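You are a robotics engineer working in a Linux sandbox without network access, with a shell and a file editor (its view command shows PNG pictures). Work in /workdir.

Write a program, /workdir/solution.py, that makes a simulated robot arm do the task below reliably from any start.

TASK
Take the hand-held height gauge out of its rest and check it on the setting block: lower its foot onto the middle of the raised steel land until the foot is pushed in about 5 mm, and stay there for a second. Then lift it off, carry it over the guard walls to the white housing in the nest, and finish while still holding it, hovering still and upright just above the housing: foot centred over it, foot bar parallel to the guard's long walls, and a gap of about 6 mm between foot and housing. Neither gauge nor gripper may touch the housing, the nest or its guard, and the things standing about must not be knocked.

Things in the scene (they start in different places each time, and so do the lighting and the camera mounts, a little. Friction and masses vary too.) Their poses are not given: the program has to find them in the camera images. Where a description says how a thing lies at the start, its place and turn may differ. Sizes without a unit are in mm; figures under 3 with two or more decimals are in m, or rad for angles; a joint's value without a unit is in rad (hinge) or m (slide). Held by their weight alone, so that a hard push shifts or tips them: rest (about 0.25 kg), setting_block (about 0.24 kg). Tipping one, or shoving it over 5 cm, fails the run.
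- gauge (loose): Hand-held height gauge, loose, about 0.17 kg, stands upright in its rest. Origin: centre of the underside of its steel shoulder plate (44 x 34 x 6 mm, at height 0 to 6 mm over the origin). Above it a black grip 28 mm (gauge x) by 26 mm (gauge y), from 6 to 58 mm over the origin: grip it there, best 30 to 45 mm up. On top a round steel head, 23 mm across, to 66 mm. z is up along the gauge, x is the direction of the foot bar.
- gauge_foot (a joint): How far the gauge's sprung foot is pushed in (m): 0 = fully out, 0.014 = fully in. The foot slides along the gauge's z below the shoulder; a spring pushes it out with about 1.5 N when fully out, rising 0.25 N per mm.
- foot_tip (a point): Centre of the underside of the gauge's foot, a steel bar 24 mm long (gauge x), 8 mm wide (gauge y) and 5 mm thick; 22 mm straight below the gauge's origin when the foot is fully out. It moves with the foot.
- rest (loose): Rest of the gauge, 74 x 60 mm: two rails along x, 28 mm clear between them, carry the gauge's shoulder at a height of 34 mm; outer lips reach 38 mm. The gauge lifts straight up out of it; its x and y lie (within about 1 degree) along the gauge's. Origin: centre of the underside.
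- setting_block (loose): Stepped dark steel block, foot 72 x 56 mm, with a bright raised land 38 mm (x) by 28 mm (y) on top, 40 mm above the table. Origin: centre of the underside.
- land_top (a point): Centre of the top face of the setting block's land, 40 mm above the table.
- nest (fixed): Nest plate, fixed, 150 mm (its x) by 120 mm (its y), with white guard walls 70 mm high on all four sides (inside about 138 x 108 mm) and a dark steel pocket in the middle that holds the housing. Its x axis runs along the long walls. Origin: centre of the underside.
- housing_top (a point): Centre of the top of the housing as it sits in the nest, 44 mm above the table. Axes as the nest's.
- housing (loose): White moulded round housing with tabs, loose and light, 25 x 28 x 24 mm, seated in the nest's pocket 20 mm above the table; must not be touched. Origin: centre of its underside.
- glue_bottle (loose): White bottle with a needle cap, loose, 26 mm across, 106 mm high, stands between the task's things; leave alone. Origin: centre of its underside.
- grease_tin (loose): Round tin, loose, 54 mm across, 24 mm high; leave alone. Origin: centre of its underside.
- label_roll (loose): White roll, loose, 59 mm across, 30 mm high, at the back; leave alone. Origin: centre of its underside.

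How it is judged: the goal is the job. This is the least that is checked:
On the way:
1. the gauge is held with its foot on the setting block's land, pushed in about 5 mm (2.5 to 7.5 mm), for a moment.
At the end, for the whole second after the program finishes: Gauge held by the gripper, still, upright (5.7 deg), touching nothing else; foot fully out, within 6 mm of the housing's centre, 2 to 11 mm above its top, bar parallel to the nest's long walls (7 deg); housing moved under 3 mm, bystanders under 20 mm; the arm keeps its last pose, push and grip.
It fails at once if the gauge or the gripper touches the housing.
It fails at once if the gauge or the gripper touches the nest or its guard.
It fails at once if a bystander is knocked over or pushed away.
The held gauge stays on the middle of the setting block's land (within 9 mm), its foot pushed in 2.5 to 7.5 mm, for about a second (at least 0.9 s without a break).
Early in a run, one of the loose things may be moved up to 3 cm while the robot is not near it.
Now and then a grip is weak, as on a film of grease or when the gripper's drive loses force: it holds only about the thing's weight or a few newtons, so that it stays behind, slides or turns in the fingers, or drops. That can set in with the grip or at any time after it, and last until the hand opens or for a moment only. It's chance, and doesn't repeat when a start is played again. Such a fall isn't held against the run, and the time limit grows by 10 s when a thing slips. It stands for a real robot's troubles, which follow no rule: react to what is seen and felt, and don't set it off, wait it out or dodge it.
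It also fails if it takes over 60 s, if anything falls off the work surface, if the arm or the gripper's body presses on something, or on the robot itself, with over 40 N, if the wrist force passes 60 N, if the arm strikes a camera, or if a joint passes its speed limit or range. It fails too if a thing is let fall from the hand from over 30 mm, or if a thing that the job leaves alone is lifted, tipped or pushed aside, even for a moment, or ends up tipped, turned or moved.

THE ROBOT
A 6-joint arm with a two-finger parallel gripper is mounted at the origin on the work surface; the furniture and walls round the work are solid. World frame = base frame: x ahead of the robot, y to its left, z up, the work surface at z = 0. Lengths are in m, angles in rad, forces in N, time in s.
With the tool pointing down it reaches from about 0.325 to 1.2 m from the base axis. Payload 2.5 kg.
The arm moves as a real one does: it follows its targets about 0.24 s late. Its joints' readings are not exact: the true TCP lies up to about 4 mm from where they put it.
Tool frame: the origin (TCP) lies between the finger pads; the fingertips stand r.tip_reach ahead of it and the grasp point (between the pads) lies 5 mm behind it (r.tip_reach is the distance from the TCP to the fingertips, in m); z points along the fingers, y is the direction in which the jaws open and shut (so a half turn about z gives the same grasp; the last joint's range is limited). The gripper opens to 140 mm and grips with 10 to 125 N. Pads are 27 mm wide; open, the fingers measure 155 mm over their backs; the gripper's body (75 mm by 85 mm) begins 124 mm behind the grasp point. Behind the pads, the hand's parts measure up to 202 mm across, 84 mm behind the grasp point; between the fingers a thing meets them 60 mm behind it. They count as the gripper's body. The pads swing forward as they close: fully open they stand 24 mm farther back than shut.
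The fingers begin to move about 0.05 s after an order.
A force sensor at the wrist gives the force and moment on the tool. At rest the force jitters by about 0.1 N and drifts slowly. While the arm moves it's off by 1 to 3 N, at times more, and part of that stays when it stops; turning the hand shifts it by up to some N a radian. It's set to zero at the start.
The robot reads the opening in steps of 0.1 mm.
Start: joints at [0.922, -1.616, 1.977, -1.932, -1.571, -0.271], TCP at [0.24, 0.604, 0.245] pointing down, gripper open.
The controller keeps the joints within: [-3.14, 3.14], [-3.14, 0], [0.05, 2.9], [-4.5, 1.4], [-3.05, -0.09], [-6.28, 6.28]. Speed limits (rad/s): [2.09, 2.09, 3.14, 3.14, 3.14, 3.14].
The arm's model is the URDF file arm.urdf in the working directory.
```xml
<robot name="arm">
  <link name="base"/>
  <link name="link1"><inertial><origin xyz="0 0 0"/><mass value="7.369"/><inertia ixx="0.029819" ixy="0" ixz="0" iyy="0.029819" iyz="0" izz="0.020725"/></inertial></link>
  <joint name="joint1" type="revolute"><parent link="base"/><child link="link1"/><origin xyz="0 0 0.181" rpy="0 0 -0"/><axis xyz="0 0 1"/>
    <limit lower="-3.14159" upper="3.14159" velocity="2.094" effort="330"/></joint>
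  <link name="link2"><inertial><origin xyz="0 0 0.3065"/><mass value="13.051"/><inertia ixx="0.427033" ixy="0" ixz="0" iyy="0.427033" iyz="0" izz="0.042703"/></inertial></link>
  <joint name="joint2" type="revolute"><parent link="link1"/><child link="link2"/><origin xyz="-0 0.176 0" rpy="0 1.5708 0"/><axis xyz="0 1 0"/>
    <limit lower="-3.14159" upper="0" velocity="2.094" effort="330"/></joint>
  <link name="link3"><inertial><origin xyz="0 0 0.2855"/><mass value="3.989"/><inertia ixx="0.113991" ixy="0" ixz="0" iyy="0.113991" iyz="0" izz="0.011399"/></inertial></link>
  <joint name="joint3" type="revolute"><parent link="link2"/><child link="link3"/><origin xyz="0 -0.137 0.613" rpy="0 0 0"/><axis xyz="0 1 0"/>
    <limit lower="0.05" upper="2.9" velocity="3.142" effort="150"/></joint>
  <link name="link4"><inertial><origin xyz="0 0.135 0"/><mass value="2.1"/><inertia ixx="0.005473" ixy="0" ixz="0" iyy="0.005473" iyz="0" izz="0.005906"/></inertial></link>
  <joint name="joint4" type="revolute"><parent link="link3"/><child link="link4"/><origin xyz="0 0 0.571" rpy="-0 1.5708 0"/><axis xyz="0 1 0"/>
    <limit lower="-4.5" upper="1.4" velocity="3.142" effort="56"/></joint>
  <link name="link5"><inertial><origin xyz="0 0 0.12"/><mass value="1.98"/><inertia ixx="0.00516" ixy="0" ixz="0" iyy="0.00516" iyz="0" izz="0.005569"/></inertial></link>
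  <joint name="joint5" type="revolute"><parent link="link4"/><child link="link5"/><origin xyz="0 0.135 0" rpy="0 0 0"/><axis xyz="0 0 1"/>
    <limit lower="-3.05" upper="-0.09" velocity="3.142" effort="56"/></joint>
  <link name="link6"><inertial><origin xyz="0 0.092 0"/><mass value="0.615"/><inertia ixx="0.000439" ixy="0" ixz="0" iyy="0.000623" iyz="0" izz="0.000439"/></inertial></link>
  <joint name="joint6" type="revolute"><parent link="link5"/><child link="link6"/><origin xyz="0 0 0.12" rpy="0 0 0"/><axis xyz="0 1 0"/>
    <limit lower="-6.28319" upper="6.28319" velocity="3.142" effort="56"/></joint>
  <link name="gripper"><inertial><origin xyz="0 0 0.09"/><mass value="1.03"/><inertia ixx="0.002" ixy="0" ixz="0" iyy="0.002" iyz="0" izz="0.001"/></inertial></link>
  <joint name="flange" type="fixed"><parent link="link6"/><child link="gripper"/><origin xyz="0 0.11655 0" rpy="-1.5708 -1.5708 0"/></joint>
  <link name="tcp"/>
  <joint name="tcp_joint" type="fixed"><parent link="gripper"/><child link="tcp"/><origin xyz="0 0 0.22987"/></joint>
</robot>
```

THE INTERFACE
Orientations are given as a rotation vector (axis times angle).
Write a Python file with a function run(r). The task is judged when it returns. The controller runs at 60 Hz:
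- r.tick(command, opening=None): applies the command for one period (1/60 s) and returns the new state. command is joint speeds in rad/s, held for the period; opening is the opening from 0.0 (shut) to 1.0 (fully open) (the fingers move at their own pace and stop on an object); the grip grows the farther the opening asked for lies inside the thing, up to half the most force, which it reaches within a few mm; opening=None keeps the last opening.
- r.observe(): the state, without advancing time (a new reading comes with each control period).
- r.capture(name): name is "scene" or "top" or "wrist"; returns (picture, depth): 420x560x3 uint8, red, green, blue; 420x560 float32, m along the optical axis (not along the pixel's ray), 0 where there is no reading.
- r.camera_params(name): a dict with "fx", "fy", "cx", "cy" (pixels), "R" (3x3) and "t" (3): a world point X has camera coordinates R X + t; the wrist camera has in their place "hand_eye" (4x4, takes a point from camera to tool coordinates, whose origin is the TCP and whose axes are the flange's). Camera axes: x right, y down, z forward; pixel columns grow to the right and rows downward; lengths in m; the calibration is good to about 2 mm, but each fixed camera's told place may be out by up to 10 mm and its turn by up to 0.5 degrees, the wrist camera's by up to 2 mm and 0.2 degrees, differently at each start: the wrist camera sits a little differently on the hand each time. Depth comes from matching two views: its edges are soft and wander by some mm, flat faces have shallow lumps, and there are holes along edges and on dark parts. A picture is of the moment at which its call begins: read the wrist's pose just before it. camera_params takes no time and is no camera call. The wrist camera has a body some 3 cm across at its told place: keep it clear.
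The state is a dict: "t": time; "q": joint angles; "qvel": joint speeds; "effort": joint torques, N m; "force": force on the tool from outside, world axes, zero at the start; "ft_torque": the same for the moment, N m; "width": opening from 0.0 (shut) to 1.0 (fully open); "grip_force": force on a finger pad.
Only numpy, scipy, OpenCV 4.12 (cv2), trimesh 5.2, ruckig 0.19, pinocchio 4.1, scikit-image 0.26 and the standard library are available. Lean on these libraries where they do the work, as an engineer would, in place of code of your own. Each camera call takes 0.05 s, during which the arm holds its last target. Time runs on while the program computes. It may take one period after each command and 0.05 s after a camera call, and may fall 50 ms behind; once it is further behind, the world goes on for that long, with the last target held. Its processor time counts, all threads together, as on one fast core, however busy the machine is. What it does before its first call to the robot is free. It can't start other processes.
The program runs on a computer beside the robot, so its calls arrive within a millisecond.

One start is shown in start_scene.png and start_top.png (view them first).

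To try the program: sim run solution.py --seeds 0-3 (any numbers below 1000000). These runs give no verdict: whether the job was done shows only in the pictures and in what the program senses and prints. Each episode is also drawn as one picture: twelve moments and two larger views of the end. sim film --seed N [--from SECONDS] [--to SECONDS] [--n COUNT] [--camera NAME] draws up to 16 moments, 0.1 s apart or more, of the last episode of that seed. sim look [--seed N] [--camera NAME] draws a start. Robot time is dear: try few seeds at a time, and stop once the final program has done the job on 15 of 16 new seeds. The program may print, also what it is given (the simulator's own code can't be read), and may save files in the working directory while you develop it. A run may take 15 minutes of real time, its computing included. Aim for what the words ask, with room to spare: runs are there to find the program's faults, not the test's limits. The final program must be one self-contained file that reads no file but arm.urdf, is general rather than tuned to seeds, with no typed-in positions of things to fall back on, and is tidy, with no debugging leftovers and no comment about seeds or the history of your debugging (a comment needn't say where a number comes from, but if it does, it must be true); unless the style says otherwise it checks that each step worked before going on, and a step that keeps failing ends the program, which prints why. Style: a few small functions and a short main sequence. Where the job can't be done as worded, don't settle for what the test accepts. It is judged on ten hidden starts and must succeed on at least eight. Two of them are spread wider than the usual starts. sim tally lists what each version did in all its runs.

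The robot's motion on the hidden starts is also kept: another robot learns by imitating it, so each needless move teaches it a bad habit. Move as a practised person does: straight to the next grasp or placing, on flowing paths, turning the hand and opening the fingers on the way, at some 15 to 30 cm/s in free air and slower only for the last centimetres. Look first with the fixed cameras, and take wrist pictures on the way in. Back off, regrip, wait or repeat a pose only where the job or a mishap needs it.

View /workdir/start_scene.png

View /workdir/start_top.png

```bash
cd /workdir; ls -la; sim --help; sim run --help; sim look --help; sim film --help; nproc; python3 -V
```

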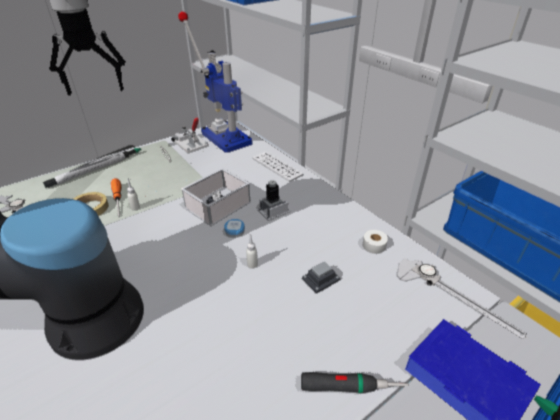

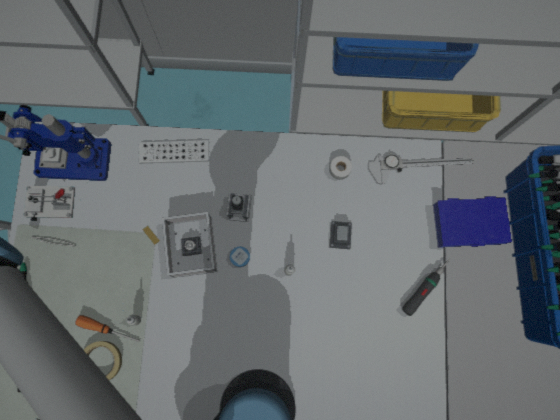

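```text
total 612
drwxr-xr-x  3 agent agent   4096 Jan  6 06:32 .
drwxr-xr-x 23 root  root    4096 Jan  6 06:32 ..
-rw-r--r--  1 agent agent   2862 Jan  1  1970 arm.urdf
drwxr-xr-x  2 agent agent   4096 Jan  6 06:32 pics
-rw-r--r--  1 agent agent 267187 Jan  1  1970 start_scene.png
-rw-r--r--  1 agent agent 337641 Jan  1  1970 start_top.png
usage: sim [-h] {run,look,film,tally} ...

positional arguments:
  {run,look,film,tally}

options:
  -h, --help            show this help message and exit
usage: sim run [-h] [--seeds SEEDS] [--film] program

positional arguments:
  program

options:
  -h, --help     show this help message and exit
  --seeds SEEDS
  --film
usage: sim look [-h] [--seed SEED] [--camera CAMERA]

options:
  -h, --help       show this help message and exit
  --seed SEED
  --camera CAMERA
usage: sim film [-h] [--seed SEED] [--from START] [--to STOP] [--n N]
                [--camera CAMERA]

options:
  -h, --help       show this help message and exit
  --seed SEED
  --from START
  --to STOP
  --n N
  --camera CAMERA
4
Python 3.13.15
```

```bash
cd /workdir; mkdir -p dev; cat > dev/grab.py <<'E'
import numpy as np, pickle, time, os
def run(r):
    d={}
    s=r.observe(); d['s']=s
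    for n in ['scene','top','wrist']:
        d[n]=r.capture(n); d[n+'_p']=r.camera_params(n)
    print(s, r.tip_reach, [a for a in dir(r) if not a.startswith('_')])
    for n in ['scene','top','wrist']: print(n,d[n+'_p'])
    k=len([f for f in os.listdir('dev') if f.startswith('g_')])
    pickle.dump(d,open(f'dev/g_{time.time_ns()}.pkl','wb'))
E
sim run dev/grab.py --seeds 0-3; ls dev pics; sim tally
```

```text
seed 0: ran (1.45 s)
  peaks (forces smoothed over 0.04 s; joint_speed as a share of its limit): {'wrist_N': 0.04, 'joint_speed': 0.0}
  printed:
    {'t': 0.0, 'q': array([ 0.92199339, -1.61630349,  1.97741242, -1.93189751, -1.5708001 ,
           -0.27101731]), 'qvel': array([ 0.00065458, -0.00052022, -0.00157955, -0.00092334, -0.00157277,
            0.00037953]), 'effort': array([ 8.25789274e-03, -4.03067968e+01, -4.46368649e+01, -4.26265435e+00,
           -3.67632284e-03,  3.80767625e-03]), 'force': array([0., 0., 0.]), 'ft_torque': array([-3.30051701e-05, -4.64393288e-04,  2.80916329e-04]), 'grip_force': 0.0, 'width': 1.0003499999999999} 0.014 ['IKError', 'camera_params', 'capture', 'observe', 'tick', 'tip_reach']
    scene {'fx': 388.28896163663984, 'fy': 388.28896163663984, 'cx': 280.47558893425366, 'cy': 211.2646245288323, 'R': array([[ 0.80273862, -0.59562754, -0.02895767],
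           [-0.39424053, -0.4936388 , -0.77517426],
           [ 0.44742051,  0.63367861, -0.63108344]]), 't': array([-0.38663929,  0.22420422,  0.83297118])}
    top {'fx': 504.6464926280051, 'fy': 504.6464926280051, 'cx': 272.75727930391037, 'cy': 215.60078557286795, 'R': array([[-2.68829948e-04, -9.99997787e-01,  2.08666564e-03],
           [-9.81234622e-01, -1.38560758e-04, -1.92817525e-01],
           [ 1.92817387e-01, -2.09934370e-03, -9.81232413e-01]]), 't': array([0.0129724 , 0.50204488, 1.27685795])}
    wrist {'fx': 460.70239876910495, 'fy': 460.70239876910495, 'cx': 277.92360232959044, 'cy': 212.29520599172562, 'hand_eye': array([[-1.84479893e-03, -9.73939154e-01, -2.26801941e-01,
             7.50017283e-02],
           [ 9.99998003e-01, -1.97099885e-03,  3.29969397e-04,
            -1.48601239e-02],
           [-7.68396480e-04, -2.26800880e-01,  9.73940846e-01,
            -2.10566587e-01],
           [ 0.00000000e+00,  0.00000000e+00,  0.00000000e+00,
             1.00000000e+00]])}
seed 1: ran (1.45 s)
  peaks (forces smoothed over 0.04 s; joint_speed as a share of its limit): {'wrist_N': 0.04, 'joint_speed': 0.0}
  printed:
    {'t': 0.0, 'q': array([ 0.92200142, -1.61629614,  1.97740123, -1.9319055 , -1.57079783,
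           -0.27099608]), 'qvel': array([-0.00053682,  0.00031963, -0.00132545, -0.00027801,  0.00174253,
            0.00188281]), 'effort': array([ 1.03130273e-02, -4.03192242e+01, -4.46321744e+01, -4.26124694e+00,
            6.79618563e-03,  8.84219391e-03]), 'force': array([0., 0., 0.]), 'ft_torque': array([0.00538258, 0.00358818, 0.00202822]), 'grip_force': 0.0, 'width': 1.0003499999999999} 0.014 ['IKError', 'camera_params', 'capture', 'observe', 'tick', 'tip_reach']
    scene {'fx': 388.28896163663984, 'fy': 388.28896163663984, 'cx': 280.47558893425366, 'cy': 211.2646245288323, 'R': array([[ 0.80564369, -0.5923923 , -0.00310125],
           [-0.37302748, -0.50323044, -0.77949318],
           [ 0.46020511,  0.62915061, -0.62640303]]), 't': array([-0.40525941,  0.23602563,  0.80521677])}
    top {'fx': 504.6464926280051, 'fy': 504.6464926280051, 'cx': 272.75727930391037, 'cy': 215.60078557286795, 'R': array([[-1.89011103e-02, -9.99820996e-01,  8.50458882e-04],
           [-9.85423815e-01,  1.84850920e-02, -1.69110044e-01],
           [ 1.69064052e-01, -4.03443003e-03, -9.85596809e-01]]), 't': array([0.00995936, 0.46456598, 1.28192009])}
    wrist {'fx': 460.70239876910495, 'fy': 460.70239876910495, 'cx': 277.92360232959044, 'cy': 212.29520599172562, 'hand_eye': array([[-1.84479893e-03, -9.73939154e-01, -2.26801941e-01,
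             7.50015337e-02],
           [ 9.99998003e-01, -1.97099885e-03,  3.29969397e-04,
            -1.48586921e-02],
           [-7.68396480e-04, -2.26800880e-01,  9.73940846e-01,
            -2.10568825e-01],
           [ 0.00000000e+00,  0.00000000e+00,  0.00000000e+00,
             1.00000000e+00]])}
seed 2: ran (1.45 s)
  peaks (forces smoothed over 0.04 s; joint_speed as a share of its limit): {'wrist_N': 0.04, 'joint_speed': 0.0}
  printed:
    {'t': 0.0, 'q': array([ 0.92201223, -1.61629586,  1.97740639, -1.93189826, -1.57080656,
           -0.27098964]), 'qvel': array([-0.00075167, -0.00075604,  0.00124137,  0.00041531,  0.00090772,
           -0.00088731]), 'effort': array([ 8.29193819e-03, -4.03275780e+01, -4.46372353e+01, -4.26284328e+00,
           -2.81638940e-03, -6.80980133e-03]), 'force': array([0., 0., 0.]), 'ft_torque': array([-8.26287448e-05,  7.81971608e-04,  5.89679669e-04]), 'grip_force': 0.0, 'width': 1.0003499999999999} 0.014 ['IKError', 'camera_params', 'capture', 'observe', 'tick', 'tip_reach']
    scene {'fx': 388.28896163663984, 'fy': 388.28896163663984, 'cx': 280.47558893425366, 'cy': 211.2646245288323, 'R': array([[ 0.81044308, -0.58581581,  0.00135684],
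           [-0.37076283, -0.51471992, -0.77304484],
           [ 0.45356028,  0.62600578, -0.63434993]]), 't': array([-0.39482674,  0.21135344,  0.83389366])}
    top {'fx': 504.6464926280051, 'fy': 504.6464926280051, 'cx': 272.75727930391037, 'cy': 215.60078557286795, 'R': array([[-0.02958099, -0.99951807, -0.00941264],
           [-0.98133679,  0.03083038, -0.18980937],
           [ 0.19000809,  0.00362222, -0.98177584]]), 't': array([0.01688564, 0.48786599, 1.30639612])}
    wrist {'fx': 460.70239876910495, 'fy': 460.70239876910495, 'cx': 277.92360232959044, 'cy': 212.29520599172562, 'hand_eye': array([[-1.84479893e-03, -9.73939154e-01, -2.26801941e-01,
             7.49992787e-02],
           [ 9.99998003e-01, -1.97099885e-03,  3.29969397e-04,
            -1.48557379e-02],
           [-7.68396480e-04, -2.26800880e-01,  9.73940846e-01,
            -2.10571969e-01],
           [ 0.00000000e+00,  0.00000000e+00,  0.00000000e+00,
             1.00000000e+00]])}
seed 3: ran (1.45 s)
  peaks (forces smoothed over 0.04 s; joint_speed as a share of its limit): {'wrist_N': 0.04, 'joint_speed': 0.0}
  printed:
    {'t': 0.0, 'q': array([ 0.92200444, -1.61629731,  1.97739837, -1.93189917, -1.57078703,
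           -0.27100031]), 'qvel': array([-0.0010354 ,  0.00087674,  0.00033432,  0.00075827, -0.00047657,
           -0.00048272]), 'effort': array([ 3.59954988e-04, -4.03416133e+01, -4.46393703e+01, -4.25221095e+00,
            1.65573331e-03, -1.34221891e-03]), 'force': array([0., 0., 0.]), 'ft_torque': array([-0.00423741,  0.00066369,  0.00323028]), 'grip_force': 0.0, 'width': 1.0003499999999999} 0.014 ['IKError', 'camera_params', 'capture', 'observe', 'tick', 'tip_reach']
    scene {'fx': 388.28896163663984, 'fy': 388.28896163663984, 'cx': 280.47558893425366, 'cy': 211.2646245288323, 'R': array([[ 0.83044963, -0.5566292 ,  0.02274513],
           [-0.33546979, -0.5322575 , -0.77727857],
           [ 0.44476221,  0.6378604 , -0.62874533]]), 't': array([-0.39335329,  0.21614949,  0.82783934])}
    top {'fx': 504.6464926280051, 'fy': 504.6464926280051, 'cx': 272.75727930391037, 'cy': 215.60078557286795, 'R': array([[-1.21604157e-02, -9.99922252e-01, -2.75948806e-03],
           [-9.84329847e-01,  1.24562130e-02, -1.75896549e-01],
           [ 1.75917246e-01,  5.77271296e-04, -9.84404789e-01]]), 't': array([0.00369566, 0.48288217, 1.30482318])}
    wrist {'fx': 460.70239876910495, 'fy': 460.70239876910495, 'cx': 277.92360232959044, 'cy': 212.29520599172562, 'hand_eye': array([[-1.84479893e-03, -9.73939154e-01, -2.26801941e-01,
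             7.50004912e-02],
           [ 9.99998003e-01, -1.97099885e-03,  3.29969397e-04,
            -1.48587864e-02],
           [-7.68396480e-04, -2.26800880e-01,  9.73940846e-01,
            -2.10567853e-01],
           [ 0.00000000e+00,  0.00000000e+00,  0.00000000e+00,
             1.00000000e+00]])}
4 run
dev:
g_1799217148474115602.pkl
g_1799217148655315759.pkl
g_1799217148778931590.pkl
g_1799217149343690138.pkl
grab.py

pics:
version 1, dev/grab.py: 4 runs, on seeds 0-3; peak wrist force 0 N, highest fall 0 mm, largest shift of a thing to be left alone 0 mm
The program as it stands hasn't run.
```

```bash
cd /workdir; cat > dev/hm.py <<'E'
import numpy as np, pickle, glob, cv2
def cloud(d,p):
    v,u=np.mgrid[:420,:560]
    P=np.stack([(u-p['cx'])/p['fx']*d,(v-p['cy'])/p['fy']*d,d],-1)
    return (P-p['t'])@p['R']
rows=[]
for f in sorted(glob.glob('dev/g_*.pkl')):
    D=pickle.load(open(f,'rb'))
    row=[]
    for n in ['top','scene']:
        im,d=D[n];X=cloud(d,D[n+'_p'])
        print(n,-D[n+'_p']['R'].T@D[n+'_p']['t'])
        z=np.clip((X[...,2]+.01)/.12,0,1); c=cv2.applyColorMap((z*255).astype('u1'),cv2.COLORMAP_TURBO); c[d==0]=0
        sl=np.s_[140:310,130:390] if n=='top' else np.s_[140:310,150:410]
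        row+= [im[sl][...,::-1],c[sl]]
    rows.append(np.hstack(row))
cv2.imwrite('dev/a.png',cv2.resize(np.vstack(rows),None,fx=1.8,fy=1.8,interpolation=cv2.INTER_NEAREST))
cv2.imwrite('dev/b.png',D['wrist'][0][...,::-1])
E
python3 dev/hm.py
```

View /workdir/dev/a.png

View /workdir/dev/b.png

```text
top [0.24642689 0.0157225  1.34967038]
scene [ 0.02607229 -0.64745312  0.68827549]
top [0.24125602 0.00654184 1.34201065]
scene [ 0.04397386 -0.62789989  0.68711379]
top [ 0.24581938 -0.00307275  1.36942169]
scene [ 0.03098007 -0.63195067  0.69745535]
top [ 0.23103451 -0.00289564  1.37534862]
scene [ 0.02012555 -0.64453017  0.69290179]
```

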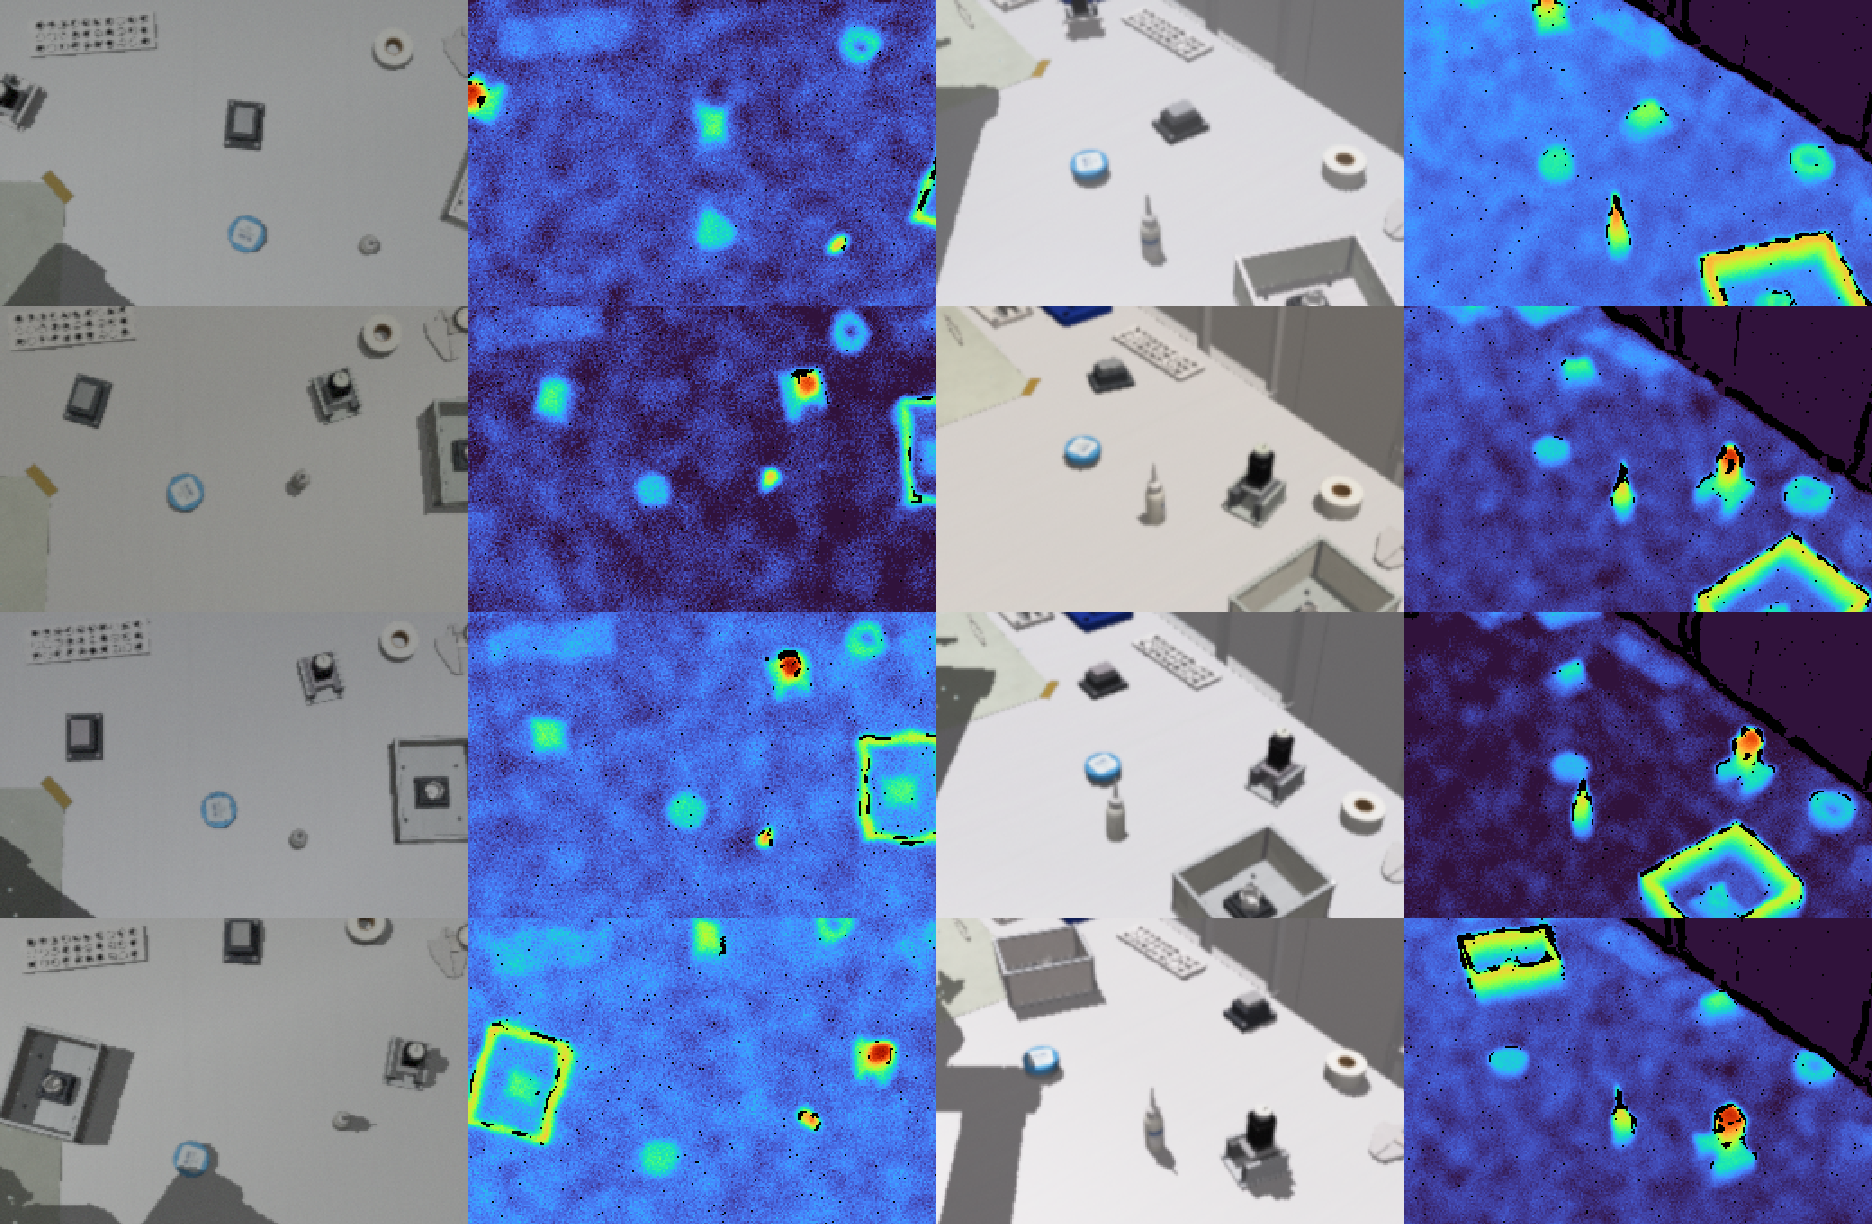

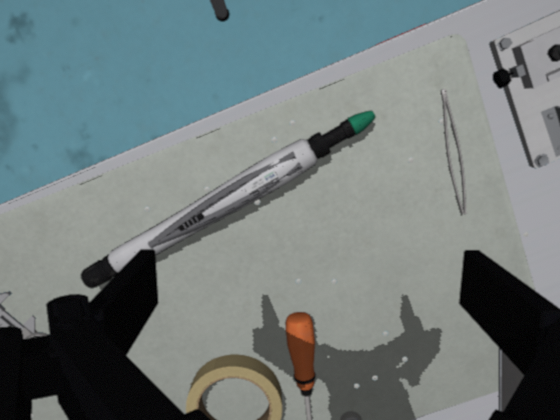

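```bash
cd /workdir; for s in 10 11 12 13 14 15 16 17 18 19 20 21; do sim look --seed $s --camera top; done; ls pics; sim tally
```

```bash
cd /workdir; cat > dev/hm2.py <<'E'
import numpy as np, pickle, glob, cv2
def cloud(d,p):
    v,u=np.mgrid[:420,:560]
    P=np.stack([(u-p['cx'])/p['fx']*d,(v-p['cy'])/p['fy']*d,d],-1)
    return (P-p['t'])@p['R']
rows=[]
for f in sorted(glob.glob('dev/g_*.pkl'))[:3]:
    D=pickle.load(open(f,'rb'))
    row=[]
    for n in ['top','scene']:
        im,d=D[n];X=cloud(d,D[n+'_p'])[d>0]; C=im[d>0]
        i=((1.0-X[:,0])/.0025).astype(int); j=((.8-X[:,1])/.0025).astype(int)
        ok=(i>=0)&(i<400)&(j>=0)&(j<640)&(X[:,2]<.6)
        H=np.full((400,640),-1.); np.maximum.at(H,(i[ok],j[ok]),X[ok,2])
        z=np.clip((H+.01)/.2,0,1); c=cv2.applyColorMap((z*255).astype('u1'),cv2.COLORMAP_TURBO); c[H==-1]=0
        c[::40,:,:]=128;c[:,::40]=128
        row+= [c]
    rows.append(np.hstack(row))
cv2.imwrite('dev/a.png',np.vstack(rows))
E
python3 dev/hm2.py
```

View /workdir/dev/a.png

```text
picture: /workdir/pics/look_1.png
picture: /workdir/pics/look_2.png
picture: /workdir/pics/look_3.png
picture: /workdir/pics/look_4.png
picture: /workdir/pics/look_5.png
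picture: /workdir/pics/look_6.png
picture: /workdir/pics/look_7.png
picture: /workdir/pics/look_8.png
picture: /workdir/pics/look_9.png
picture: /workdir/pics/look_10.png
picture: /workdir/pics/look_11.png
picture: /workdir/pics/look_12.png
look_1.png
look_10.png
look_11.png
look_12.png
look_2.png
look_3.png
look_4.png
look_5.png
look_6.png
look_7.png
look_8.png
look_9.png
version 1, dev/grab.py: 4 runs, on seeds 0-3; peak wrist force 0 N, highest fall 0 mm, largest shift of a thing to be left alone 0 mm
The program as it stands hasn't run.
```

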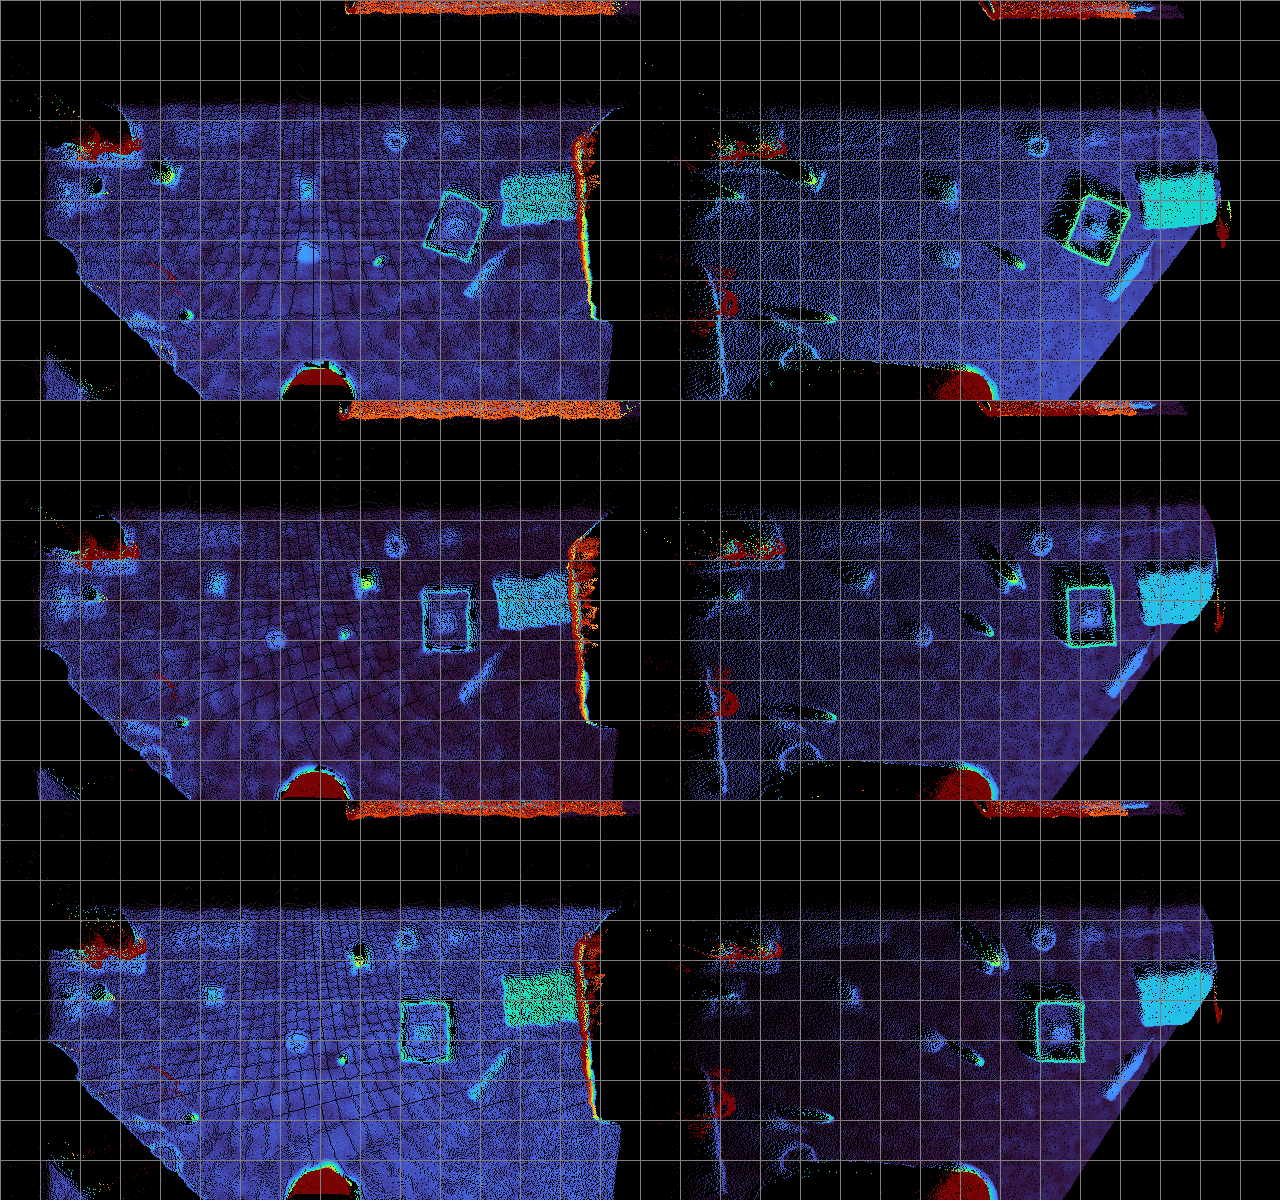

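```bash
cd /workdir; python3 -c "
import cv2,numpy as np
I=[cv2.imread(f'pics/look_{i}.png') for i in range(1,13)]
print(I[0].shape)
I=[cv2.resize(i,(560,420))[90:360] for i in I]
cv2.imwrite('dev/a.png',np.vstack([np.hstack(I[k*3:k*3+3]) for k in range(4)]))"
```

View /workdir/dev/a.png

```text
(420, 560, 3)
```

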